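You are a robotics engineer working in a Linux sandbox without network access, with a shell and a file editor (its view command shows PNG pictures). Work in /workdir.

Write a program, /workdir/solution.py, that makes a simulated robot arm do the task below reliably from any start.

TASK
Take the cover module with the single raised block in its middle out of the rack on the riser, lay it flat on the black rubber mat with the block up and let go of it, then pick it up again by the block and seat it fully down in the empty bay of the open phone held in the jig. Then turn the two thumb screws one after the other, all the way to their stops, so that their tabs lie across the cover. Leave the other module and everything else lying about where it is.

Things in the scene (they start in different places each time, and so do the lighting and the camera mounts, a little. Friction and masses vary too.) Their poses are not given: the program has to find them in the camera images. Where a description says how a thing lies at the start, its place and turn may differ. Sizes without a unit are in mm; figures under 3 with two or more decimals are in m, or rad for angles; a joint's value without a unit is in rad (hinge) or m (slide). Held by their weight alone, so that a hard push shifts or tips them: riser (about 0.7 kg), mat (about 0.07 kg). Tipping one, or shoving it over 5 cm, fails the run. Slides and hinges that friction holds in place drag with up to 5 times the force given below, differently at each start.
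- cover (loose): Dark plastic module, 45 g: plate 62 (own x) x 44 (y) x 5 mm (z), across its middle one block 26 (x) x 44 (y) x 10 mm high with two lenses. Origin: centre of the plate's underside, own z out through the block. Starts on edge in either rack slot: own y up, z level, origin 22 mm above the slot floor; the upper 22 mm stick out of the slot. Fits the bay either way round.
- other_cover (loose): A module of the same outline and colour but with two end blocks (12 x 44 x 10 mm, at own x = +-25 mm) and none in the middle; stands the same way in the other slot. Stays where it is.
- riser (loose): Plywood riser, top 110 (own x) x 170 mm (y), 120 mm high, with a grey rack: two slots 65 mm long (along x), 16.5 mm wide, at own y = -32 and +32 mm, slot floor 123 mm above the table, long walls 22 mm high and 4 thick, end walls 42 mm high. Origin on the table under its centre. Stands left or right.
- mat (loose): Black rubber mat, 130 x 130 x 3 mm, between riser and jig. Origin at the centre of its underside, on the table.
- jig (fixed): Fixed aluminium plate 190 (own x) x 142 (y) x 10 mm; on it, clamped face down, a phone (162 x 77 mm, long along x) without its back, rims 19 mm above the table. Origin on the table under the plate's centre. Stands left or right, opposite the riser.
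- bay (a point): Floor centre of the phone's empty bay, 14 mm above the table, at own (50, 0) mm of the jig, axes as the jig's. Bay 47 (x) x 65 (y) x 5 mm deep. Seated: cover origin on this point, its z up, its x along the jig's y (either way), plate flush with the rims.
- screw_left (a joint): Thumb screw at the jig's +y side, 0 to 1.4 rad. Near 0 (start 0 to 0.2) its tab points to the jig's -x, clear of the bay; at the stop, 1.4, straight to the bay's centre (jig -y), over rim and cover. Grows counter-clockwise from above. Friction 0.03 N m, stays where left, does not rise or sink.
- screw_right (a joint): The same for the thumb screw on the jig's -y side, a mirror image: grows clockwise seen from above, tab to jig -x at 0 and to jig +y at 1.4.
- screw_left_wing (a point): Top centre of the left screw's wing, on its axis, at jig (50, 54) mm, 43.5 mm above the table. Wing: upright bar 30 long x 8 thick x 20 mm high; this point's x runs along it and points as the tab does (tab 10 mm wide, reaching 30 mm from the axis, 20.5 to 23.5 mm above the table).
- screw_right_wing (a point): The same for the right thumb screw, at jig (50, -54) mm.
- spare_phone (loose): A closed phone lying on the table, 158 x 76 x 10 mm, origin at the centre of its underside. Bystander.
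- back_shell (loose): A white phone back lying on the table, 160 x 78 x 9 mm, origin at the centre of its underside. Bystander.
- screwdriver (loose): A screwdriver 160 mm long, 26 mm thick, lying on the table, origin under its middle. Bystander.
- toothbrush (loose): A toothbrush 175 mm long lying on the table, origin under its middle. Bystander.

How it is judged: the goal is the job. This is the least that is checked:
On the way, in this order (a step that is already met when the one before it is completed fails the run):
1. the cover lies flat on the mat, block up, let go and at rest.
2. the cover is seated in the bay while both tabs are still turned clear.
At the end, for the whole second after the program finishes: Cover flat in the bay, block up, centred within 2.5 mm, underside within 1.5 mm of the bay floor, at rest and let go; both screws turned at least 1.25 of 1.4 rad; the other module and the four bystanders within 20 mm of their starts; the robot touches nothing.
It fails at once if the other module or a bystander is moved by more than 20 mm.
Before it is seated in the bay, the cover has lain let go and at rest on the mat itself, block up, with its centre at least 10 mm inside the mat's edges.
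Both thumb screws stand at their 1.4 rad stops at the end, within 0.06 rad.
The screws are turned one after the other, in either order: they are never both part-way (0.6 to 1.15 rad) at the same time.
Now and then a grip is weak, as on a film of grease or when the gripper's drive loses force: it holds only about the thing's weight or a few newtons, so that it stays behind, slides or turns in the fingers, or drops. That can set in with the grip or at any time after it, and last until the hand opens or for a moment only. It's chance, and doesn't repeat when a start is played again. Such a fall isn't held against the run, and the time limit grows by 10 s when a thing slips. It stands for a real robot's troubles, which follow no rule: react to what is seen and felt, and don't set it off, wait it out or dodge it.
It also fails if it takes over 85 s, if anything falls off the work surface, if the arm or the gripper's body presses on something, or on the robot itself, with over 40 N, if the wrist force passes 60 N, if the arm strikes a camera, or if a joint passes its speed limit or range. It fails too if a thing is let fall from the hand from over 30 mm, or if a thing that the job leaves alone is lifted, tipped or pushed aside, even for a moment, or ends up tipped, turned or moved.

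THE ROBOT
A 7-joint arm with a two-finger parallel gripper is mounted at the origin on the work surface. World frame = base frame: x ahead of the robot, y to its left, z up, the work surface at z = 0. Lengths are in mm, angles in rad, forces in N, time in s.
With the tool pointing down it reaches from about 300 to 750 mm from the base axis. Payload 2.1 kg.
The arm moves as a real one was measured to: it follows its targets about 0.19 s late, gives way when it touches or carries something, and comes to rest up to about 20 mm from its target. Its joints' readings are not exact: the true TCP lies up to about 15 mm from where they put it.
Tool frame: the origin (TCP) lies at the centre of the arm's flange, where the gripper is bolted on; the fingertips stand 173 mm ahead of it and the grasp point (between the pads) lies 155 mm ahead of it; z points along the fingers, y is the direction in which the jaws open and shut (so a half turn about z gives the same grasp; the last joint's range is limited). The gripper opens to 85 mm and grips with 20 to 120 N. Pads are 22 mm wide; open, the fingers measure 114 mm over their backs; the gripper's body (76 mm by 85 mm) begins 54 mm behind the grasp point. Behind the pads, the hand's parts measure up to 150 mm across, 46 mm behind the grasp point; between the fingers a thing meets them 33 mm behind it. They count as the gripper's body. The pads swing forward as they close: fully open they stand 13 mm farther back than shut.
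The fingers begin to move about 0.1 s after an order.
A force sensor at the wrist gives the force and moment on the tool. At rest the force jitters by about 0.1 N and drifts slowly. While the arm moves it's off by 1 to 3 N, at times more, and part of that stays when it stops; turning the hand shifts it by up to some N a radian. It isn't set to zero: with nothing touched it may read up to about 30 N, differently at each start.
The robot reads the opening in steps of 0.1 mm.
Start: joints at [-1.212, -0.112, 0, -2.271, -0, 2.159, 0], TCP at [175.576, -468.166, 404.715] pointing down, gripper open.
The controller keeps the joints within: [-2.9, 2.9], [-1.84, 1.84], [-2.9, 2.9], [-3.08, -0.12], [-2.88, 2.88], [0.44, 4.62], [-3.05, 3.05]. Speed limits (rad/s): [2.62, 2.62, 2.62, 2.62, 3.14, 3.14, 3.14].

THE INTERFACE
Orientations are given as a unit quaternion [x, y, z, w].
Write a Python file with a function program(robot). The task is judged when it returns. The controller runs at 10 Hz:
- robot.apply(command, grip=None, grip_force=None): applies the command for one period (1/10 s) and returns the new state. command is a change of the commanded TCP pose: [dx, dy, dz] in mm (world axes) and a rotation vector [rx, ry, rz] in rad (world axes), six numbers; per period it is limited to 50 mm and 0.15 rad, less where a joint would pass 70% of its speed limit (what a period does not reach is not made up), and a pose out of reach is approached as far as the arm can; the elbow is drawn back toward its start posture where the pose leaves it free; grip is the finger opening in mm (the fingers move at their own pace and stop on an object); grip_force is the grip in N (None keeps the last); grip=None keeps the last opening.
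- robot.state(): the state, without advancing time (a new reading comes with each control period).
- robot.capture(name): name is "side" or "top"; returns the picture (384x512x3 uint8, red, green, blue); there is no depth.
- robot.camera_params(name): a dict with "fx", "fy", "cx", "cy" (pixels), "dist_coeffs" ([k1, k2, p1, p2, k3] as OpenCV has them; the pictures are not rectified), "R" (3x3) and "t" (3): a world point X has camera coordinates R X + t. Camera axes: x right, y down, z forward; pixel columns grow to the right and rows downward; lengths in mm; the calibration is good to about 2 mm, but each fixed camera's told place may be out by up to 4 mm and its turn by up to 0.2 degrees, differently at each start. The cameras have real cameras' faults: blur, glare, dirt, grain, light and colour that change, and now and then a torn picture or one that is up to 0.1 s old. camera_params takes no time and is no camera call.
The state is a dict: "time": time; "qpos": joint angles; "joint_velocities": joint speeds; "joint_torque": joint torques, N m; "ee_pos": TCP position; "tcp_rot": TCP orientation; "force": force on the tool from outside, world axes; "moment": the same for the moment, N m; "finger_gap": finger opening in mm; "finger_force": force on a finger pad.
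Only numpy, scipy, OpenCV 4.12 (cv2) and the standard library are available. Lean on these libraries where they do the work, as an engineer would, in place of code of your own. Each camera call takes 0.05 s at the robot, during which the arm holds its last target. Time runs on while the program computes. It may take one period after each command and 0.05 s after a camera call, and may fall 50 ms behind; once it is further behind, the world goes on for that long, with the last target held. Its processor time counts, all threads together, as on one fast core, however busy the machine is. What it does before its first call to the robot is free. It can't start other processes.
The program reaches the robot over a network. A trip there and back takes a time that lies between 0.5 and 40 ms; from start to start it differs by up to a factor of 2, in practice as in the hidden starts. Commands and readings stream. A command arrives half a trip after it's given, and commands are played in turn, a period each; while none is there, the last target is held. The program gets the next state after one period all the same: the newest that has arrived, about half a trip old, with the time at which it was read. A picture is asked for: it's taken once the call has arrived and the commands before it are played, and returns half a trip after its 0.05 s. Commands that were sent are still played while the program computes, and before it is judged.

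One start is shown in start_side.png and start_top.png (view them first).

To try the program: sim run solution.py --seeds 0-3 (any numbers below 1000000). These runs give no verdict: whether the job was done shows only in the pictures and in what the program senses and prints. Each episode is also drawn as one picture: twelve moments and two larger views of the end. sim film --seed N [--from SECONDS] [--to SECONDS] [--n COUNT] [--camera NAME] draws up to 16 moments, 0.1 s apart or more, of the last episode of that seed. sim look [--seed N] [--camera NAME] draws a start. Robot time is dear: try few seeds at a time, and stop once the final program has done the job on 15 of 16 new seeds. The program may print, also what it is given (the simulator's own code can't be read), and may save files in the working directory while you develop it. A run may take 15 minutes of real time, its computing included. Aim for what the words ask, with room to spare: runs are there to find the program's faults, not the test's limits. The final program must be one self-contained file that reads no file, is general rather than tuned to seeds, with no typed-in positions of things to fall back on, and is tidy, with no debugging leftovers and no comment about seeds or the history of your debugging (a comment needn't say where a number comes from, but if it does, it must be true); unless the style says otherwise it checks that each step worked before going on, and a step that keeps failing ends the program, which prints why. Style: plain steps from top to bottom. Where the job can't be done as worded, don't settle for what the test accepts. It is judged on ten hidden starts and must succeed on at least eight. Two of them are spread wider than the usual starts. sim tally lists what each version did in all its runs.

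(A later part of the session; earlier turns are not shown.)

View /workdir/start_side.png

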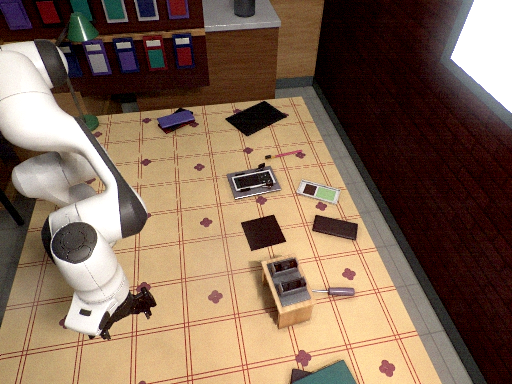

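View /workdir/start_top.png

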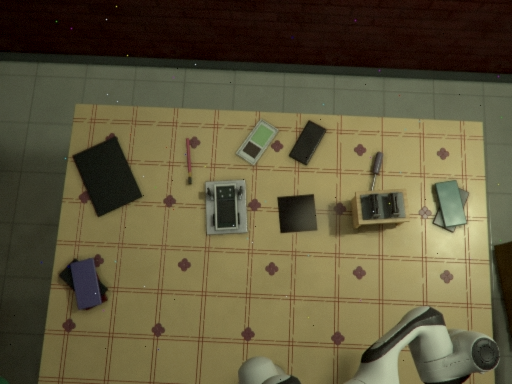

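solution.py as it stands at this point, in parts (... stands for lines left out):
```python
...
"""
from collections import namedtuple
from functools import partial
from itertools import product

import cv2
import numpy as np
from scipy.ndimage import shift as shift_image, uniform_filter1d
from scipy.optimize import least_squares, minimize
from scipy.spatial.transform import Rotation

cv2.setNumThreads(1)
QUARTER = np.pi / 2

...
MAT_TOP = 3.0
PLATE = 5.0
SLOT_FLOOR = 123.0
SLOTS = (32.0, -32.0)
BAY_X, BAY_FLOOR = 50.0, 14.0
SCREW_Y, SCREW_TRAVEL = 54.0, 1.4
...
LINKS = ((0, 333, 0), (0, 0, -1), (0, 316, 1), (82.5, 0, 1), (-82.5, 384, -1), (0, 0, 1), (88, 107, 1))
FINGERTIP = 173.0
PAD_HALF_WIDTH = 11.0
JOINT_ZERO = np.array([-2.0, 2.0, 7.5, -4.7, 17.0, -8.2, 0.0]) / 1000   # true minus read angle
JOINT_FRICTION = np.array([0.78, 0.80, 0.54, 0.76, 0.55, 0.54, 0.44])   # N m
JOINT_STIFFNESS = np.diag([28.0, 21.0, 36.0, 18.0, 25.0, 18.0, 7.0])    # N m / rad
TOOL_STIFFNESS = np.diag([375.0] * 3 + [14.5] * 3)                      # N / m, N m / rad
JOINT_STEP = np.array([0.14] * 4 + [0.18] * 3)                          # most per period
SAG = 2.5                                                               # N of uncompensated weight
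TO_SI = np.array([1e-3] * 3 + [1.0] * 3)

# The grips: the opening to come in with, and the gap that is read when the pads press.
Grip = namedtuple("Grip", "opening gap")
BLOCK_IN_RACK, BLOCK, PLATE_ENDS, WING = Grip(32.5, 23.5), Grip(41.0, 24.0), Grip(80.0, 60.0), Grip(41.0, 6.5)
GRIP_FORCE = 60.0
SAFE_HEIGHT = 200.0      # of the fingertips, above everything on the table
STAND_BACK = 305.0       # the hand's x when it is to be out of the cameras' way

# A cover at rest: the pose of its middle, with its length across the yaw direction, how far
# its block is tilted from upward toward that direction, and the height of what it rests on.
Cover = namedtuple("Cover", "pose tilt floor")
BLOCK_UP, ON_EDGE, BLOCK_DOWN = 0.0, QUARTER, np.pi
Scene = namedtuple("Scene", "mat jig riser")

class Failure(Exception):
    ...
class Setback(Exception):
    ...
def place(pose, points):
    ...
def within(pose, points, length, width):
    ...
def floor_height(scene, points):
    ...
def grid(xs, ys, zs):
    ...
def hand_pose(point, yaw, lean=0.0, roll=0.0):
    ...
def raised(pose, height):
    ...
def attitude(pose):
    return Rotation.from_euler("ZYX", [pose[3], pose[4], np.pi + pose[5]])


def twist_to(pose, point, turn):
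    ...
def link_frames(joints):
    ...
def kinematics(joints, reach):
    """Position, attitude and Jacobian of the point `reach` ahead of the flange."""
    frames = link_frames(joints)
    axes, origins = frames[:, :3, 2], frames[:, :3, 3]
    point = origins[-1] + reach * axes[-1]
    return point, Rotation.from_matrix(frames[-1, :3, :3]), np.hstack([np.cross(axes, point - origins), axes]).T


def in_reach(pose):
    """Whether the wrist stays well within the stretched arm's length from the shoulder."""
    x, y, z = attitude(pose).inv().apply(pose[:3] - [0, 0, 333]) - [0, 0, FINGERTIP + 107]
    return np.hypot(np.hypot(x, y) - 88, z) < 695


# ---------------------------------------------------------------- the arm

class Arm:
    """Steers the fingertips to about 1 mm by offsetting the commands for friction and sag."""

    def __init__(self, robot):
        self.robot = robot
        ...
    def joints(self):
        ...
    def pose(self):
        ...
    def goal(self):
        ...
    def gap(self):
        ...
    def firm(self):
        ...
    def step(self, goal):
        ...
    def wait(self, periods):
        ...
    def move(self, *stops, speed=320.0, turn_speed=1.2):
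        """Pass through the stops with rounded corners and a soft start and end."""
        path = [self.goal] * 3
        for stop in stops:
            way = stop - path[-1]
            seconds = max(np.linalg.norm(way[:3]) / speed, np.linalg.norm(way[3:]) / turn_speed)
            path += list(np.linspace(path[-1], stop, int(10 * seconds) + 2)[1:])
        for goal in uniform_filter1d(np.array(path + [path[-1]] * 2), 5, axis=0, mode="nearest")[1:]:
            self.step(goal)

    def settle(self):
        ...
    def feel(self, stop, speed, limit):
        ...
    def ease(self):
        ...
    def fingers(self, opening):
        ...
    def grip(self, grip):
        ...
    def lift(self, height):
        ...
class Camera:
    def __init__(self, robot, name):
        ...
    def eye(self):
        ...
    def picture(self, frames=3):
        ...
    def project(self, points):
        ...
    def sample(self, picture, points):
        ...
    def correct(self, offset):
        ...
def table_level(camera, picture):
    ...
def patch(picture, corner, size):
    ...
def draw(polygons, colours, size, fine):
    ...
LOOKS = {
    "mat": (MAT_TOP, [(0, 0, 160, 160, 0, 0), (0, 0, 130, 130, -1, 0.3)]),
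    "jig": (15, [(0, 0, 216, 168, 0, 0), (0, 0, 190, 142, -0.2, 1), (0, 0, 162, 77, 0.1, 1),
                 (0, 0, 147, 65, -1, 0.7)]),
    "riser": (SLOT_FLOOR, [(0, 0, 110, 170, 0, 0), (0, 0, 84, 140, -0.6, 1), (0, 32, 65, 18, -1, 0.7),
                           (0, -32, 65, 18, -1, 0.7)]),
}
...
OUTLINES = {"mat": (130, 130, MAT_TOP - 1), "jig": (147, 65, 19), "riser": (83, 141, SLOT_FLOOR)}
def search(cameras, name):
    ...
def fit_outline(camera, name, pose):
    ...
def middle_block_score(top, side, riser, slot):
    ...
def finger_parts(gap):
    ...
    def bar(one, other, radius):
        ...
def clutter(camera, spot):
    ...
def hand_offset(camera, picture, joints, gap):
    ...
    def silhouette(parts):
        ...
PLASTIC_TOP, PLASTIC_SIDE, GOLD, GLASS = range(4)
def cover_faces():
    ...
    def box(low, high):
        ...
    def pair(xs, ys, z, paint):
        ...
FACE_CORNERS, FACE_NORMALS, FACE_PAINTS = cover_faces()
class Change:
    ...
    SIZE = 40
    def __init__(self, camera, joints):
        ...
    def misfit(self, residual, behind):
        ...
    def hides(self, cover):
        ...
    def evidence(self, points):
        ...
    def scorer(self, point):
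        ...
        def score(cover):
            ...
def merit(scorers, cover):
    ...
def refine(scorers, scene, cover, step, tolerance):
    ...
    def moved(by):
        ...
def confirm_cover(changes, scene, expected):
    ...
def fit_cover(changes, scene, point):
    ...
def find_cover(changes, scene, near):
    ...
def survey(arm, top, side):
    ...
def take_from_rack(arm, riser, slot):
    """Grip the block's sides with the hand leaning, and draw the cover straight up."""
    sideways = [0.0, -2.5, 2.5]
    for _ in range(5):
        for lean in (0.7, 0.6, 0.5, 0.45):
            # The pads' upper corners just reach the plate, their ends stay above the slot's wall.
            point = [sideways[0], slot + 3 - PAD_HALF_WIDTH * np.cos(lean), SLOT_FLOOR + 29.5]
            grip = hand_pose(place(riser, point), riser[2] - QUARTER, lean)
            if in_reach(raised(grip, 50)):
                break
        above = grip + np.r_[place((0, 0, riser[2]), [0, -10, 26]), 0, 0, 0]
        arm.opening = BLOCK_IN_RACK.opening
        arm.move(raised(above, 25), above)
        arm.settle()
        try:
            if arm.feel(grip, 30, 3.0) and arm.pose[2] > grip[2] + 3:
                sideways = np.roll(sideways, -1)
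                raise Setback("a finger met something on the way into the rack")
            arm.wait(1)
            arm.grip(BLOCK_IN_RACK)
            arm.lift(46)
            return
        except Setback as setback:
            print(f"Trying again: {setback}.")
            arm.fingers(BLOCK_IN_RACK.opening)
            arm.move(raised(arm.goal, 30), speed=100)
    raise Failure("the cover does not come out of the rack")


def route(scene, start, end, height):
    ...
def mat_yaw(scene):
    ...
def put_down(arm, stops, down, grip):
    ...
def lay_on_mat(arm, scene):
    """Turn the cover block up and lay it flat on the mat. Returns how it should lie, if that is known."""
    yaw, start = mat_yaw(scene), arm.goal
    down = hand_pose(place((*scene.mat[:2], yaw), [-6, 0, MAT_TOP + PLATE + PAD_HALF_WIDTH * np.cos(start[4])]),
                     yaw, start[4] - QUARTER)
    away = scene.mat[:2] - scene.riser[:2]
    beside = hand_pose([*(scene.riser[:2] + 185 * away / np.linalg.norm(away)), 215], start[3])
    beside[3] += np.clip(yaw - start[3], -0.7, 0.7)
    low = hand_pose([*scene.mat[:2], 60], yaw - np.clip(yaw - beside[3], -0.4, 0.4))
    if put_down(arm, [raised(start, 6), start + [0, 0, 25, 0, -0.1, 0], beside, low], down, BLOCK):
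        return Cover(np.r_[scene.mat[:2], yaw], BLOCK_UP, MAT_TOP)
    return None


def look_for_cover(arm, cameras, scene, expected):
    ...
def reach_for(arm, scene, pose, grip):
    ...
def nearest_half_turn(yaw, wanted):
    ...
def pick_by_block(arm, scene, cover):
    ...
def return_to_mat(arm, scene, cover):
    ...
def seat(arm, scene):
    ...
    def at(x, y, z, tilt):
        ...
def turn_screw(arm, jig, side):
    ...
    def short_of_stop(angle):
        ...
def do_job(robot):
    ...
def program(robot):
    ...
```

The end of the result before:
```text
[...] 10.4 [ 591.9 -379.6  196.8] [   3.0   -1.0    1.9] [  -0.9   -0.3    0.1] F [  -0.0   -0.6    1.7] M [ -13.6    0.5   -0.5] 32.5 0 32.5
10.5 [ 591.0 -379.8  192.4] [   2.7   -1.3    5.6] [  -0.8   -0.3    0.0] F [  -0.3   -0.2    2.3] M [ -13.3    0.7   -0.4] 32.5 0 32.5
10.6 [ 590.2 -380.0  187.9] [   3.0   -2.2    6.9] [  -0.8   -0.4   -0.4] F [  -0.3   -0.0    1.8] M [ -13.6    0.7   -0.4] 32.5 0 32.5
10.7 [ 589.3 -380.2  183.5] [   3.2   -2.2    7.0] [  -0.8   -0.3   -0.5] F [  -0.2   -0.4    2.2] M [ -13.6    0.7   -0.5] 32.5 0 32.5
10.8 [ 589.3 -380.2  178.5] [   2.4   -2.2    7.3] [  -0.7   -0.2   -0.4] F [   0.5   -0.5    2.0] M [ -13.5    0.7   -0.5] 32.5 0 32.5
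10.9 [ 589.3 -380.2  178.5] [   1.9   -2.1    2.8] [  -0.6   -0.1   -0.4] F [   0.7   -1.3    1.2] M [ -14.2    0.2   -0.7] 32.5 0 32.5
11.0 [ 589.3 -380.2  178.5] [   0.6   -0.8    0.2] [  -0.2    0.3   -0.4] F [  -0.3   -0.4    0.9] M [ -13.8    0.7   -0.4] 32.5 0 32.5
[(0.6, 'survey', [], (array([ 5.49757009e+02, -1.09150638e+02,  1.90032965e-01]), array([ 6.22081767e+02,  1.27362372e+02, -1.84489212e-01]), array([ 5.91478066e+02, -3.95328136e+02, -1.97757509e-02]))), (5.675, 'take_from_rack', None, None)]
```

```bash
cd /workdir && python3 - <<'F'
import sys,pickle;sys.path.insert(0,'.')
import solution as S,numpy as np
np.set_printoptions(suppress=True,precision=2,linewidth=220,formatter={'float':lambda x:'%6.2f'%x})
d=pickle.load(open('data/r106.pkl','rb'))
for st,g,grip in d['log']:
    if 5<=st['time']<=9:
        x,y,z=S.attitude(g).inv().apply(g[:3]-[0,0,333])-[0,0,280]
        J=S.kinematics(st['qpos'],0)[2]*S.TO_SI[:,None]
        print('%.1f'%st['time'],g[3:],round(np.hypot(np.hypot(x,y)-88,z)),st['qpos'],st['joint_velocities'],np.linalg.svd(J)[1][-2:])
F
cat dev/kchk.py; cat dev/tune.py | head -60
```

View /workdir/pics/part_3_106.png

```text
5.0 [ -1.57  -0.80   0.00] 468 [  0.02   0.06   0.63  -2.15  -0.65   1.63   2.46] [  0.22  -0.02  -0.25   0.00  -0.00   0.00  -0.01] [  0.32   0.17]
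5.1 [ -1.57  -0.80   0.00] 468 [  0.04   0.06   0.60  -2.15  -0.65   1.63   2.46] [  0.21  -0.01  -0.23  -0.00   0.00   0.00  -0.02] [  0.32   0.18]
5.2 [ -1.57  -0.80   0.00] 468 [  0.07   0.06   0.58  -2.15  -0.65   1.63   2.46] [  0.21  -0.01  -0.22   0.00   0.00   0.01  -0.01] [  0.32   0.18]
5.8 [ -1.57  -0.79   0.00] 464 [  0.11   0.05   0.54  -2.15  -0.65   1.63   2.46] [  0.02  -0.01  -0.04  -0.01   0.02   0.03  -0.02] [  0.32   0.18]
5.9 [ -1.57  -0.76   0.00] 457 [  0.11   0.05   0.53  -2.16  -0.65   1.64   2.45] [  0.04  -0.08  -0.22  -0.08   0.07   0.22  -0.15] [  0.32   0.18]
6.0 [ -1.57  -0.71   0.00] 448 [  0.11   0.04   0.50  -2.17  -0.64   1.67   2.43] [ -0.00  -0.18  -0.36  -0.17   0.09   0.37  -0.30] [  0.32   0.19]
6.1 [ -1.57  -0.65   0.00] 437 [  0.11   0.01   0.45  -2.19  -0.63   1.72   2.39] [  0.00  -0.26  -0.51  -0.24   0.13   0.52  -0.44] [  0.31   0.19]
6.2 [ -1.57  -0.58   0.00] 428 [  0.11  -0.02   0.40  -2.22  -0.61   1.78   2.34] [ -0.10  -0.35  -0.60  -0.32   0.19   0.71  -0.64] [  0.31   0.20]
6.3 [ -1.58  -0.51   0.00] 422 [  0.09  -0.05   0.33  -2.25  -0.59   1.86   2.26] [ -0.25  -0.38  -0.69  -0.34   0.27   0.84  -0.87] [  0.30   0.20]
6.4 [ -1.58  -0.43   0.00] 421 [  0.06  -0.09   0.26  -2.28  -0.56   1.94   2.17] [ -0.34  -0.32  -0.74  -0.28   0.35   0.84  -1.05] [  0.30   0.21]
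6.5 [ -1.58  -0.36   0.00] 425 [  0.03  -0.11   0.19  -2.30  -0.52   2.02   2.06] [ -0.35  -0.21  -0.74  -0.18   0.44   0.76  -1.15] [  0.29   0.22]
6.6 [ -1.58  -0.29   0.00] 434 [ -0.01  -0.13   0.12  -2.31  -0.47   2.09   1.94] [ -0.34  -0.07  -0.70  -0.05   0.55   0.63  -1.20] [  0.29   0.22]
6.7 [ -1.58  -0.21   0.00] 447 [ -0.04  -0.13   0.05  -2.32  -0.41   2.15   1.82] [ -0.31   0.00  -0.65   0.00   0.67   0.52  -1.25] [  0.29   0.22]
6.8 [ -1.58  -0.14   0.00] 464 [ -0.07  -0.13  -0.01  -2.31  -0.33   2.19   1.69] [ -0.30   0.08  -0.60   0.10   0.80   0.34  -1.30] [  0.30   0.22]
6.9 [ -1.58  -0.06   0.00] 485 [ -0.10  -0.11  -0.07  -2.29  -0.25   2.21   1.56] [ -0.30   0.36  -0.51   0.46   0.92   0.06  -1.32] [  0.30   0.22]
7.0 [ -1.58   0.01   0.00] 509 [ -0.13  -0.06  -0.11  -2.23  -0.15   2.21   1.42] [ -0.36   0.57  -0.40   0.68   0.98   0.00  -1.32] [  0.31   0.21]
7.1 [ -1.58   0.08   0.00] 536 [ -0.17   0.01  -0.14  -2.15  -0.05   2.21   1.30] [ -0.43   0.71  -0.30   0.83   0.96  -0.21  -1.26] [  0.32   0.21]
7.2 [ -1.59   0.16   0.00] 566 [ -0.22   0.08  -0.17  -2.06   0.04   2.16   1.18] [ -0.51   0.81  -0.21   1.04   0.85  -0.66  -1.11] [  0.33   0.20]
7.3 [ -1.59   0.23   0.00] 598 [ -0.28   0.17  -0.19  -1.94   0.12   2.09   1.07] [ -0.59   0.89  -0.11   1.21   0.81  -0.78  -1.00] [  0.35   0.19]
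7.4 [ -1.59   0.30   0.00] 632 [ -0.34   0.26  -0.19  -1.81   0.20   2.00   0.98] [ -0.65   0.97  -0.02   1.38   0.73  -0.93  -0.81] [  0.37   0.18]
7.5 [ -1.59   0.36   0.00] 659 [ -0.41   0.36  -0.19  -1.67   0.26   1.90   0.91] [ -0.63   1.06  -0.01   1.39   0.61  -1.08  -0.60] [  0.39   0.16]
7.6 [ -1.59   0.41   0.00] 680 [ -0.47   0.47  -0.19  -1.54   0.32   1.79   0.86] [ -0.62   1.16   0.07   1.31   0.46  -0.99  -0.41] [  0.41   0.15]
7.7 [ -1.59   0.44   0.00] 694 [ -0.53   0.59  -0.17  -1.41   0.35   1.70   0.83] [ -0.60   1.17   0.21   1.26   0.29  -0.80  -0.23] [  0.43   0.13]
7.8 [ -1.59   0.45   0.00] 701 [ -0.58   0.70  -0.15  -1.29   0.37   1.63   0.82] [ -0.49   1.06   0.26   1.24   0.16  -0.62  -0.12] [  0.44   0.12]
7.9 [ -1.59   0.45   0.00] 700 [ -0.63   0.78  -0.12  -1.16   0.39   1.56   0.81] [ -0.28   0.61   0.22   1.22   0.02  -0.19   0.00] [  0.45   0.10]
8.0 [ -1.59   0.45   0.00] 700 [ -0.64   0.83  -0.11  -1.06   0.39   1.55   0.81] [ -0.04   0.22   0.00   0.70  -0.04  -0.00   0.00] [  0.46   0.08]
8.1 [ -1.59   0.45   0.00] 700 [ -0.64   0.84  -0.11  -1.01   0.39   1.55   0.82] [ -0.03   0.04   0.07   0.26  -0.07  -0.11   0.08] [  0.46   0.08]
8.2 [ -1.59   0.45   0.00] 700 [ -0.65   0.84  -0.10  -0.99   0.38   1.54   0.82] [ -0.08   0.08   0.15   0.18  -0.01  -0.05   0.07] [  0.46   0.08]
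8.3 [ -1.59   0.45   0.00] 700 [ -0.66   0.85  -0.08  -0.97   0.38   1.54   0.83] [ -0.08   0.14   0.11   0.21  -0.12  -0.01   0.01] [  0.46   0.07]
8.4 [ -1.59   0.45   0.00] 700 [ -0.66   0.86  -0.07  -0.95   0.37   1.54   0.83] [ -0.08   0.11   0.10   0.15  -0.10  -0.00   0.02] [  0.46   0.07]
8.5 [ -1.59   0.45   0.00] 700 [ -0.67   0.87  -0.06  -0.94   0.36   1.54   0.83] [ -0.07   0.06   0.11   0.10  -0.06  -0.03   0.04] [  0.46   0.07]
8.6 [ -1.59   0.45   0.00] 699 [ -0.68   0.88  -0.05  -0.93   0.35   1.54   0.84] [ -0.06   0.01   0.10   0.02  -0.06  -0.00   0.04] [  0.46   0.07]
8.7 [ -1.59   0.45   0.00] 698 [ -0.68   0.88  -0.04  -0.94   0.35   1.54   0.84] [ -0.03   0.00   0.07  -0.03  -0.05   0.09   0.01] [  0.46   0.07]
8.8 [ -1.59   0.45   0.00] 697 [ -0.69   0.88  -0.04  -0.94   0.34   1.55   0.84] [ -0.03   0.00   0.08  -0.08  -0.05   0.11  -0.00] [  0.46   0.07]
8.9 [ -1.59   0.45   0.00] 696 [ -0.69   0.88  -0.03  -0.95   0.34   1.56   0.84] [ -0.04  -0.00   0.09  -0.09  -0.06   0.08  -0.00] [  0.46   0.07]
9.0 [ -1.59   0.45   0.00] 695 [ -0.69   0.88  -0.02  -0.96   0.33   1.56   0.84] [ -0.04  -0.06   0.08  -0.08  -0.06   0.05  -0.00] [  0.46   0.07]
import sys;sys.path[:0]=['dev','.']
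from tune import Fake,np,Pool
import solution as S
S.print=lambda *a:0
def one(seed):
    r=np.random.default_rng(seed);F=Fake(seed);Q=[];ap=F.apply;st=F.state
    def apply(*a,**k):s=ap(*a,**k);Q.append(s['qpos']);return s
    F.apply=apply;arm=S.Arm(F);sg=(-1)**seed;my=r.uniform(-100,100);X=lambda:r.choice([390,500,630])
    mat=np.array([X(),my,0]);riser=np.array([X(),np.clip(my+sg*r.uniform(210,300),-390,390),r.choice([-.45,.45])]);jig=np.array([X(),np.clip(my-sg*r.uniform(220,320),-390,390),r.choice([-.4,.4])])
    T=[]
    arm.move(S.hand_pose([400,-220,250],-S.QUARTER,-.3),S.hand_pose([r.choice([390,570]),r.choice([0,160]),240],-S.QUARTER,-.8),speed=420);T.append(len(Q))
    S.take_from_rack(arm,riser,r.choice(S.SLOTS));T.append(len(Q));c=S.lay_on_mat(arm,mat,riser);T.append(len(Q));S.pick_by_block(arm,c,3);S.seat(arm,jig);T.append(len(Q));S.turn_screw(arm,jig,1);S.turn_screw(arm,jig,-1)
    Q=np.array(Q);lo=np.array([-2.9,-1.84,-2.9,-3.08,-2.88,.44,-3.05]);hi=np.array([2.9,1.84,2.9,-.12,2.88,4.62,3.05]);m=np.minimum(Q-lo,hi-Q);i,j=np.unravel_index(m.argmin(),m.shape)
    return f'{m.min():.2f} j{j+1} phase {np.searchsorted(T,i)} maxq6 {Q[:,5].max():.2f} q5 {abs(Q[:,4]).max():.2f} q4 {Q[:,3].max():.2f} v {abs(np.diff(Q,axis=0)).max():.2f} T {len(Q)/10} {mat} {riser} {jig}'
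with Pool(4) as p:print('\n'.join(sorted(p.map(one,range(48)))[:30]))
import sys;sys.path.insert(0,'dev')
from model import *
from plot import plot
import pickle
from multiprocessing import Pool
np.set_printoptions(suppress=True,linewidth=200,precision=3)
PF=pickle.load(open('data/P.pkl','rb'))
class Fake:
    def __init__(s,seed):
        r=np.random.default_rng(seed);P=dict(PF);k=r.uniform(.8,1.25)
        for i in range(1,8):P[f'f{i}']*=k*r.uniform(.85,1.15)
        P['delay']+=r.uniform(-.02,.025);P['pay']+=r.uniform(-.1,.1);s.r=r
        s.S=Sim(P,Q0);s.q=Q0.copy();s.p,s.R,_=fk(Q0);s.t=0
    def state(s):
        p,R,_=fk(s.S.q);return dict(time=s.t,qpos=s.S.q,joint_velocities=s.S.v+s.r.normal(0,.002,7),ee_pos=p,tcp_rot=Rot.from_matrix(R).as_quat(),force=np.zeros(3),moment=np.zeros(3),finger_gap=26.,finger_force=0.)
    def apply(s,d,grip=None,grip_force=None):
        s.p=s.p+d[:3];s.R=Rot.from_rotvec(d[3:]).as_matrix()@s.R;q=ikn(s.q,s.p,s.R,[PF[k] for k in('n2','n3','n5','n6')]);q=np.clip(q,[-2.9,-1.84,-2.9,-3.08,-2.88,.44,-3.05],[2.9,1.84,2.9,-.47,2.88,4.62,3.05]);k=max(1,np.abs((q-s.q)/np.repeat([.183,.22],[4,3])).max());s.sat=max(getattr(s,'sat',0),np.abs((q-s.q)/np.repeat([.183,.22],[4,3])).max());s.q=s.q+(q-s.q)/k;s.p,s.R,_=fk(s.q);s.S.period(s.q);s.t+=.1;return s.state()
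def att(psi,lean):return Rot.from_euler('ZYX',[psi,lean,np.pi]).as_matrix()
FR=np.array([.78,.8,.54,.76,.55,.54,.44]);KJ=np.diag(KQ*.71);KX=np.repeat([375,14.5],3)
def diff(g,p,R):return np.r_[g[:3]-p,Rot.from_matrix(att(*g[3:])@R.T).as_rotvec()]
class Arm:
    def __init__(s,robot,x):
        s.r=robot;s.s=robot.state();s.cp=s.s['ee_pos'].copy();s.cR=Rot.from_quat(s.s['tcp_rot']).as_matrix()
        s.goal=np.r_[fk(s.s['qpos'],173)[0],s.s['qpos'][0],0];s.hist=[s.goal]*4;s.bias=np.zeros(6);s.L=[];s.x=x
    def tick(s,g,w=0):
        a,v0,tau,ki,cl,kp,lag,vn,kd,fade=s.x
        p,R,J=fk(s.s['qpos'],173);Ji=np.linalg.pinv(J*W[:,None])*W;Jf=fk(s.s['qpos'])[2]*W[:,None]
        v=diff(g,s.goal[:3],att(*s.goal[3:]))*10;s.goal=g;s.hist.append(g)
        old=np.array([np.interp(lag,range(4),[s.hist[-1-i][k] for i in range(4)]) for k in range(5)])
        e=diff(old,p,R);qd=s.s['joint_velocities']
        want=Ji@(v+e/tau)+vn*(qd-Ji@J@qd)
        lim=cl*np.repeat([1,.004],3);slow=1/(1+(np.linalg.norm(v*np.repeat([1,250],3))/fade)**2)
        s.bias=s.bias+ki*slow*np.clip(e,-lim,lim)
        K=KJ+Jf.T@(KX[:,None]*Jf)
        off=J@np.linalg.solve(K,a*FR*np.tanh(want/v0)+Jf[2]*2.5)+s.bias+kp*np.clip(e,-lim,lim)+kd*slow*(v-J@qd)
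        R=Rot.from_rotvec(off[3:]).as_matrix()@att(*g[3:]);p=g[:3]+off[:3]-173*R[:,2]
        d=np.r_[p-s.cp,Rot.from_matrix(R@s.cR.T).as_rotvec()]
        d/=max(1,np.linalg.norm(d[:3])/49,np.linalg.norm(d[3:])/.148)
        s.cp=s.cp+d[:3];s.cR=Rot.from_rotvec(d[3:]).as_matrix()@s.cR
        s.s=s.r.apply(d);p,R,_=fk(s.s['qpos'],173);s.L.append((w,diff(s.hist[-3] if w==.99 else g,p,R),s.s['qpos']))
    def go(s,g,hold=10,v=400):
        g=np.array(g,float);a=s.goal;n=int(np.ceil(15*max(np.linalg.norm(g[:3]-a[:3])/v,np.linalg.norm(g[3:]-a[3:])/1.3,.35)))
        for i in range(1,n+1):
            u=i/n;s.tick(a+(g-a)*u*u*(3-2*u))
        for i in range(hold):s.tick(g,i>=4)
    def line(s,d,n):
        for i in range(n):s.tick(s.goal+np.r_[d,0,0],.99)
def trial(a):
    x,seed=a;A=Arm(Fake(seed),x);h=np.pi/2;r=np.random.default_rng(seed);y=250*(-1)**seed;X=r.uniform(430,600);ro=r.uniform(-.3,.3);ps=h*np.sign(y)
    A.go([X,y,200,ro-h,.7]);A.go(A.goal+[4,-5,-20,0,0],6);A.line([0,0,-2],10);A.line([0,0,3],10)
    A.go([X,y/2,220,ps/3,0],0);A.go([X,0,50,ps,-.87]);A.line([0,0,-2],12);A.go([X,0,50,ps,0]);A.line([0,0,-2],12)
    A.go([X,-y,50,ro,0]);A.line([0,0,-2],10);A.line([1,0,0],8);A.line([0,1,0],8);A.go(A.goal+[2,-2,0,0,0],10)
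    w=np.array([l[0] for l in A.L],float);e=np.array([l[1] for l in A.L])
    return np.sqrt((w*((e*np.repeat([1,100],3))**2).sum(1)).sum()/w.sum()),w,e,np.array([l[2] for l in A.L])
if __name__=='__main__':
  x=np.log([.7,.02,.5,.15,3,.2,2.5,1,.02,60]);sg=np.array([.2,.6,.6,.5,.5,.7,.12,.3,.8,.6]);r=np.random.default_rng(0)
  with Pool(4) as pool:
    for it in range(14):
        X=x+sg*r.normal(size=(24,len(x)));X[0]=x;c=np.array([t[0] for t in pool.map(trial,[(np.exp(a),s+it*4) for a in X for s in range(4)])]).reshape(-1,4).mean(1)
        b=X[c.argsort()[:6]];sg=.65*sg+.35*np.sqrt(((b-x)**2).mean(0));x=b.mean(0);print(it,c[0].round(2),c.min().round(2),np.exp(x),flush=True)
```

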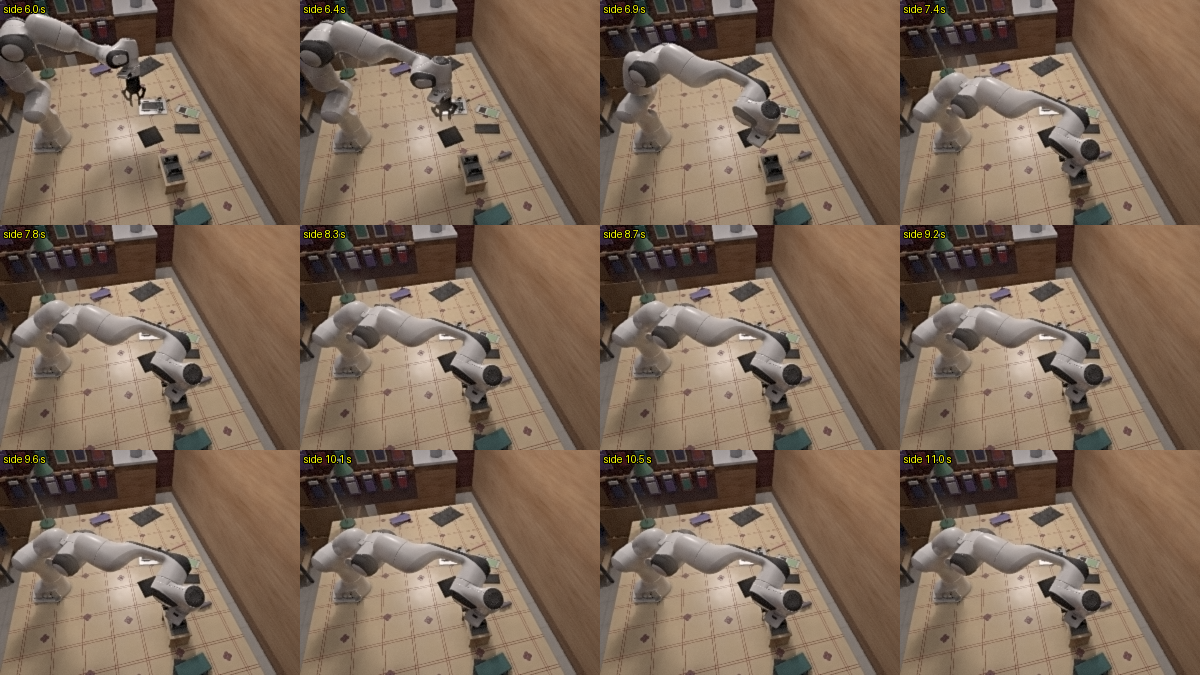

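```bash
cd /workdir && python3 - <<'F'
s=open('solution.py').read()
def rep(a,b):
    global s
    assert s.count(a)==1,(a,s.count(a))
    s=s.replace(a,b)
rep(s[s.index("def in_reach"):s.index("# ---------------------------------------------------------------- the arm")],'''def elbow_bend(poses):
    """About how far the elbow is bent at poses of the hand. Zero is the stretched arm."""
    upper, lower = np.hypot(316, 82.5), np.hypot(384, 82.5)
    x, y, z = (attitude(poses).inv().apply(poses[..., :3] - [0, 0, 333]) - [0, 0, FINGERTIP + 107]).T
    to_wrist = np.hypot(np.hypot(x, y) - 88, z)
    return np.arccos(np.clip((to_wrist ** 2 - upper ** 2 - lower ** 2) / (2 * upper * lower), -1, 1))


''')
rep('''Rotation.from_euler("ZYX", [pose[3], pose[4], np.pi + pose[5]])''','''Rotation.from_euler("ZYX", pose[..., 3:] + [0, 0, np.pi])''')
rep('''            way = stop - path[-1]
            seconds = max(np.linalg.norm(way[:3]) / speed, np.linalg.norm(way[3:]) / turn_speed)
            path += list(np.linspace(path[-1], stop, int(10 * seconds) + 2)[1:])
''','''            way = np.linspace(path[-1], stop, 30)
            bit = way[1] - way[0]
            least = max(np.linalg.norm(bit[:3]) / speed, np.linalg.norm(bit[3:]) / turn_speed, 1e-4)
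            times = np.r_[0, np.cumsum(np.maximum(abs(np.diff(elbow_bend(way))) / ELBOW_SPEED, least))]
            path += list(make_interp_spline(times, way, k=1)(np.linspace(0, times[-1], int(10 * times[-1]) + 2)[1:]))
''')
rep('''            path += list(make_interp_spline(times, way, k=1)(np.linspace(0, times[-1], int(10 * times[-1]) + 2)[1:]))
''','''            ticks = np.linspace(0, times[-1], int(10 * times[-1]) + 2)[1:]
            path += list(make_interp_spline(times, way, k=1)(ticks))
''')
rep("from scipy.ndimage","from scipy.interpolate import make_interp_spline\nfrom scipy.ndimage")
rep('''SAG = 2.5 ''','''ELBOW_SPEED = 0.9                                                       # rad / s; much faster and the hand dips
SAG = 2.5 ''')
rep('''        for lean in (0.7, 0.6, 0.5, 0.45):''','''        for lean in (0.7, 0.6, 0.5, LEAST_LEAN, 0.3, 0.15, 0.0):      # as much as the arm's reach allows''')
rep("SLOT_FLOOR + 29.5]","SLOT_FLOOR + RACK_GRIP_HEIGHT]")
rep("if in_reach(raised(grip, 50)):","if elbow_bend(raised(grip, 50)) > 0.48:")
rep('''GRIP_FORCE = 60.0
''','''GRIP_FORCE = 60.0
RACK_GRIP_HEIGHT = 29.5  # of the fingertips above the cover's lower edge
LEAST_LEAN = 0.45        # of the grip in the rack, for the hand to clear the table with the cover flat
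''')
rep('''    down = hand_pose(place((*scene.mat[:2], yaw), [-6, 0, MAT_TOP + PLATE + PAD_HALF_WIDTH * np.cos(start[4])]),
                     yaw, start[4] - QUARTER)
''','''    tilt = max(LEAST_LEAN - start[4], 0)      # what is left for the cover to tip down by itself
    from_edge = [-RACK_GRIP_HEIGHT, 0, PLATE + PAD_HALF_WIDTH * np.cos(start[4])]
    point = [23, 0, MAT_TOP] + Rotation.from_euler("Y", tilt).apply(from_edge)
    down = hand_pose(place((*scene.mat[:2], yaw), point), yaw, start[4] + tilt - QUARTER)
''')
open('solution.py','w').write(s)
F
cat > dev/kchk.py <<'F'
import sys;sys.path[:0]=['dev','.']
from tune import Fake,np,Pool
import solution as S
S.print=lambda *a:0
S.Arm.grip=lambda s,g:s.wait(3);S.Arm.firm=True
S.Arm.fingers=lambda s,o:s.wait(3)
_f=S.Arm.feel
def feel(s,stop,*a):_f(s,stop,*a);return True
S.Arm.feel=feel
def one(seed):
    r=np.random.default_rng(seed);F=Fake(seed);Q=[];Z=[];ap=F.apply
    def apply(*a,**k):s=ap(*a,**k);Q.append(s['qpos']);Z.append(arm.pose[2]-arm.goals[0][2]);return s
    F.apply=apply;arm=S.Arm(F);sg=(-1)**seed;my=r.choice([-130,0,130]);x0=r.choice([410,520,620]);X=lambda:np.clip(x0+r.uniform(-70,60),370,650)
    mat=np.array([x0,my,0]);riser=np.array([X(),np.clip(my+sg*r.uniform(225,300),-410,410),r.choice([-.4,.4])]);jig=np.array([X(),np.clip(my-sg*r.uniform(220,320),-390,390),r.choice([-.35,.35])])
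    T=[];sc=S.Scene(mat,jig,riser);note='';lean=0
    def tr(f,*a):
        try:return f(arm,*a)
        except S.Setback:pass
        finally:T.append(len(Q))
    try:
        arm.move(S.hand_pose([560,-200,250],-S.QUARTER),S.hand_pose([r.choice([420,570]),r.choice([0,160]),240],-S.QUARTER,-.8),speed=400);arm.settle();T.append(len(Q))
        tr(S.take_from_rack,riser,r.choice(S.SLOTS));lean=arm.goal[4];tr(S.lay_on_mat,sc);c=S.Cover(np.r_[mat[:2],S.mat_yaw(sc)],0.,3.)
        S.Change=lambda *a:0;S.confirm_cover=lambda *a:c;tr(S.look_for_cover,[],sc,c);tr(S.pick_by_block,sc,c);tr(S.seat,sc)
        for side in(1,-1):
            stop=S.hand_pose(S.place(jig,[50,side*54,28]),jig[2]+side*S.QUARTER);st=stop-[0,0,0,side*1.3,0,0]
            arm.move(np.r_[arm.goal[:2],64,arm.goal[3:]],S.raised(st,32),S.raised(st,22));arm.settle();arm.move(st,stop)
        T.append(len(Q));arm.move(S.raised(arm.goal,90),S.hand_pose([305,0,200],arm.goal[3]))
    except S.Failure as e:note=f'FAIL {len(T)} {e}'
    Q=np.array(Q);lo=np.array([-2.9,-1.84,-2.9,-3.08,-2.88,.44,-3.05]);hi=np.array([2.9,1.84,2.9,-.12,2.88,4.62,3.05]);m=np.minimum(Q-lo,hi-Q);i,j=np.unravel_index(m.argmin(),m.shape)
    Z=np.array(Z)[T[0]:];v=abs(np.diff(Q,axis=0))[T[0]:].max(0)*10
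    return f'{m.min():.2f} j{j+1} ph{np.searchsorted(T,i)} dip {Z.min():.0f} ph{np.searchsorted(T,Z.argmin()+T[0])} lean {lean:.2f} q4 {Q[:,3].max():.2f} v {v.round(1)} T {len(Q)/10} {mat[:2].round()} {riser.round(1)} {jig.round(1)} {note}'
with Pool(4) as p:print('\n'.join(sorted(p.map(one,range(48)))))
F
OMP_NUM_THREADS=1 python3 dev/kchk.py
```

```text
-0.01 j2 ph5 dip -313 ph5 lean 0.70 q4 -0.55 v [1.1 1.5 0.9 1.1 1.7 1.3 2. ] T 38.8 [ 620 -130] [596.9 147.7  -0.4] [ 633.4 -390.     0.4] FAIL 6 the arm stays 21 mm from its goal
0.21 j4 ph3 dip -28 ph3 lean 0.70 q4 -1.89 v [0.7 1.4 0.7 0.9 1.8 1.2 2.2] T 38.4 [ 410 -130] [453.4 113.2  -0.4] [ 402.9 -390.     0.4] 
0.21 j4 ph4 dip -29 ph3 lean 0.70 q4 -1.39 v [0.8 1.5 1.  0.9 1.5 0.8 1.7] T 37.5 [ 520 -130] [ 509.6 -410.    -0.4] [462.6  90.1   0.4] 
0.21 j4 ph4 dip -31 ph7 lean 0.60 q4 -0.90 v [0.7 1.3 0.6 0.9 1.9 1.1 2. ] T 38.3 [ 410 -130] [ 404.9 -400.1    0.4] [370.  182.8  -0.4] 
0.22 j4 ph3 dip -19 ph3 lean 0.70 q4 -1.19 v [1.2 1.5 0.9 0.9 1.7 0.9 2. ] T 40.3 [ 620 -130] [607.1 159.4  -0.4] [ 562.2 -390.     0.4] 
0.22 j4 ph3 dip -19 ph7 lean 0.15 q4 -1.14 v [0.9 1.5 0.6 0.9 1.2 0.9 1.4] T 39.4 [ 620 -130] [ 636.  -360.2    0.4] [591.5 135.    0.4] 
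0.22 j4 ph3 dip -24 ph3 lean 0.70 q4 -1.27 v [0.8 1.5 0.6 1.  1.6 1.  2.2] T 39.4 [ 520 -130] [482.5 149.   -0.4] [ 571.2 -354.     0.4] 
0.22 j4 ph3 dip -27 ph3 lean 0.70 q4 -1.55 v [0.7 1.4 0.8 0.8 1.8 1.2 2.3] T 38.3 [410   0] [391.8 292.    0.4] [ 428.8 -271.1   -0.4] 
0.22 j4 ph3 dip -30 ph3 lean 0.70 q4 -1.55 v [0.7 1.4 0.8 0.9 1.9 1.2 2.3] T 39.0 [410   0] [392.7 268.1  -0.4] [ 413.3 -277.     0.4] 
0.22 j4 ph3 dip -31 ph3 lean 0.70 q4 -1.55 v [0.6 1.4 0.8 0.9 1.8 1.1 2.3] T 39.5 [410   0] [463.1 239.2  -0.4] [ 385.5 -243.1   -0.4] 
0.22 j4 ph3 dip -38 ph3 lean 0.70 q4 -1.76 v [0.6 1.1 0.8 0.9 1.8 1.2 2.2] T 38.5 [ 410 -130] [395.8 101.9   0.4] [ 441.8 -390.     0.4] 
0.22 j4 ph4 dip -21 ph7 lean 0.30 q4 -1.01 v [0.9 1.5 0.6 0.9 1.2 0.7 1.3] T 39.1 [ 620 -130] [ 648.  -389.9   -0.4] [650.  122.1  -0.4] 
0.22 j4 ph4 dip -23 ph7 lean 0.15 q4 -1.13 v [0.9 1.5 0.8 0.9 1.2 0.9 1.5] T 39.0 [ 620 -130] [ 633.4 -364.6    0.4] [634.9 175.3  -0.4] 
0.22 j4 ph7 dip -24 ph3 lean 0.70 q4 -2.05 v [0.7 1.  0.9 0.7 2.  1.1 2.1] T 35.4 [410 130] [ 405.8 -133.9    0.4] [370.  352.1  -0.4] 
0.22 j4 ph7 dip -25 ph3 lean 0.70 q4 -1.71 v [0.7 1.2 1.2 0.9 2.  1.2 2.1] T 36.7 [410   0] [ 370.  -241.2    0.4] [370.  239.3  -0.4] 
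0.23 j4 ph4 dip -19 ph7 lean 0.15 q4 -0.97 v [0.9 1.5 0.6 0.9 1.2 0.9 1.7] T 39.8 [ 620 -130] [ 590.8 -364.1    0.4] [650.  169.   -0.4] 
0.23 j4 ph4 dip -25 ph7 lean 0.15 q4 -0.98 v [0.9 1.5 0.7 0.9 1.2 0.7 1.3] T 40.3 [ 620 -130] [ 628.8 -408.2   -0.4] [632.  188.1  -0.4] 
0.23 j4 ph7 dip -30 ph3 lean 0.70 q4 -1.88 v [0.7 1.  0.7 0.7 2.  1.1 2. ] T 36.7 [410 130] [ 370.8 -155.1    0.4] [370.  390.    0.4] 
0.23 j4 ph7 dip -31 ph3 lean 0.70 q4 -1.55 v [0.8 1.2 0.7 0.9 2.2 1.1 2.3] T 40.9 [410 130] [414.4 383.3  -0.4] [ 429.3 -187.2   -0.4] 
0.24 j4 ph3 dip -23 ph7 lean 0.70 q4 -1.34 v [1.1 1.5 0.9 0.9 1.3 0.9 2.1] T 40.3 [620   0] [650.  282.4   0.4] [ 556.5 -252.9   -0.4] 
0.24 j4 ph3 dip -25 ph3 lean 0.70 q4 -1.38 v [0.7 1.5 0.5 0.9 1.6 1.  2.2] T 40.2 [520   0] [494.6 252.7   0.4] [ 578.4 -283.3   -0.4] 
0.24 j4 ph3 dip -26 ph3 lean 0.70 q4 -1.10 v [0.8 1.4 0.5 0.9 1.6 1.  1.9] T 38.4 [520   0] [ 570.4 -245.5    0.4] [490.4 291.8  -0.4] 
0.24 j4 ph4 dip -28 ph3 lean 0.70 q4 -1.12 v [0.8 1.4 0.9 0.9 1.6 1.1 2. ] T 38.3 [520   0] [ 573.6 -235.8    0.4] [490.5 262.3   0.4] 
0.24 j4 ph7 dip -20 ph3 lean 0.70 q4 -1.75 v [0.7 1.5 0.5 0.8 1.6 1.  2.2] T 39.3 [520   0] [506.  232.1   0.4] [ 530.8 -222.2   -0.4] 
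0.24 j4 ph7 dip -27 ph3 lean 0.70 q4 -1.89 v [1.1 1.2 0.7 0.8 2.2 1.2 2.2] T 39.1 [410 130] [378.8 410.   -0.4] [ 418.  -162.9   -0.4] 
0.24 j4 ph7 dip -30 ph3 lean 0.70 q4 -2.04 v [1.  1.2 0.7 0.6 2.2 1.3 2.2] T 38.8 [410 130] [373.6 385.4  -0.4] [ 370.  -175.7    0.4] 
0.25 j4 ph3 dip -19 ph7 lean 0.30 q4 -0.77 v [0.9 1.4 0.6 0.9 1.3 1.  1.6] T 41.4 [620   0] [ 587.3 -270.2    0.4] [643.1 311.5   0.4] 
0.25 j4 ph4 dip -21 ph3 lean 0.70 q4 -0.97 v [0.9 1.3 0.6 0.9 1.2 0.9 1.4] T 41.0 [620   0] [ 649.8 -234.4   -0.4] [650.  255.    0.4] 
0.25 j4 ph4 dip -21 ph7 lean 0.70 q4 -1.06 v [1.1 1.4 0.9 0.9 1.9 0.9 2.1] T 41.5 [620   0] [560.  245.4  -0.4] [ 650.  -228.5    0.4] 
0.25 j4 ph4 dip -22 ph7 lean 0.70 q4 -0.72 v [1.1 1.4 0.9 0.9 1.4 1.  2.1] T 41.5 [620   0] [640.1 295.6  -0.4] [ 639.8 -312.2   -0.4] 
0.25 j4 ph4 dip -26 ph3 lean 0.70 q4 -1.27 v [0.9 1.3 0.9 1.  1.3 0.8 1.3] T 39.2 [620   0] [ 558.8 -275.5   -0.4] [638.1 224.   -0.4] 
0.25 j4 ph4 dip -27 ph3 lean 0.70 q4 -1.55 v [0.8 1.4 0.6 0.9 1.6 0.9 1.7] T 37.5 [520   0] [ 455.7 -226.5   -0.4] [526.3 242.5   0.4] 
0.25 j4 ph7 dip -19 ph3 lean 0.70 q4 -1.91 v [0.8 1.3 0.6 0.9 2.1 1.2 2.2] T 38.9 [520 130] [475.9 361.6  -0.4] [ 509.7 -188.8    0.4] 
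0.25 j4 ph7 dip -20 ph3 lean 0.70 q4 -0.97 v [0.9 1.2 0.6 0.9 1.3 0.9 1.6] T 38.2 [620 130] [ 650.  -133.6    0.4] [557.  388.3  -0.4] 
0.25 j4 ph7 dip -25 ph3 lean 0.70 q4 -1.89 v [0.6 1.2 0.7 0.8 1.8 1.1 2.2] T 38.3 [410 130] [468.3 378.9   0.4] [ 453.1 -129.1    0.4] 
0.25 j4 ph7 dip -26 ph3 lean 0.70 q4 -1.42 v [0.8 1.2 0.5 0.9 1.4 0.9 1.4] T 37.8 [520 130] [ 523.9 -163.1   -0.4] [526.5 385.9  -0.4] 
0.25 j4 ph7 dip -28 ph3 lean 0.70 q4 -1.40 v [0.9 1.2 0.5 0.9 1.5 1.  2. ] T 38.1 [520 130] [ 518.7 -152.3    0.4] [516.3 390.    0.4] 
0.25 j4 ph7 dip -30 ph3 lean 0.70 q4 -2.04 v [1.1 1.2 0.7 0.6 2.2 1.2 2.2] T 38.3 [410 130] [399.9 364.1  -0.4] [393.2 -97.2   0.4] 
0.26 j4 ph7 dip -23 ph3 lean 0.70 q4 -0.80 v [0.9 1.2 0.6 0.9 1.4 0.8 1.2] T 39.6 [620 130] [ 650.  -120.8   -0.4] [624.3 364.6  -0.4] 
0.26 j4 ph7 dip -23 ph3 lean 0.70 q4 -1.55 v [0.8 1.3 0.6 0.9 2.  1.2 2.2] T 39.7 [520 130] [543.3 376.1  -0.4] [ 576.1 -146.4   -0.4] 
0.26 j4 ph7 dip -23 ph3 lean 0.70 q4 -1.55 v [0.8 1.3 0.6 0.9 2.1 1.  2.2] T 40.9 [520 130] [485.1 358.1  -0.4] [ 555.7 -181.3   -0.4] 
0.26 j4 ph7 dip -25 ph3 lean 0.70 q4 -1.11 v [0.9 1.2 0.6 0.9 1.3 0.9 1.7] T 38.5 [620 130] [ 570.9 -136.8    0.4] [577.9 388.6  -0.4] 
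0.26 j4 ph7 dip -26 ph7 lean 0.30 q4 -1.11 v [0.9 1.3 0.6 0.9 1.2 1.  1.7] T 40.4 [620 130] [ 650.  -155.8    0.4] [560.  390.   -0.4] 
0.26 j4 ph7 dip -32 ph3 lean 0.70 q4 -1.41 v [0.8 1.2 0.4 0.9 1.4 0.7 1.2] T 37.1 [520 130] [ 520.1 -105.2   -0.4] [525.3 390.   -0.4] 
0.26 j4 ph7 dip -32 ph3 lean 0.70 q4 -1.45 v [0.9 1.2 0.5 0.9 1.5 0.9 1.7] T 37.0 [520 130] [ 566.6 -153.2    0.4] [489.  390.   -0.4] 
0.27 j4 ph7 dip -23 ph3 lean 0.70 q4 -1.55 v [0.8 1.3 0.6 0.9 2.1 1.1 2.2] T 39.3 [520 130] [480.5 360.1  -0.4] [ 555.7 -144.8    0.4] 
0.27 j4 ph7 dip -23 ph7 lean 0.70 q4 -1.47 v [1.1 1.4 0.9 0.9 1.2 0.8 2. ] T 40.2 [620 130] [577.  410.    0.4] [ 616.7 -103.6   -0.4] 
0.28 j4 ph7 dip -27 ph7 lean 0.70 q4 -1.27 v [1.2 1.4 0.9 0.9 1.2 0.8 2. ] T 40.3 [620 130] [616.5 410.    0.4] [ 629.  -127.6   -0.4]
```

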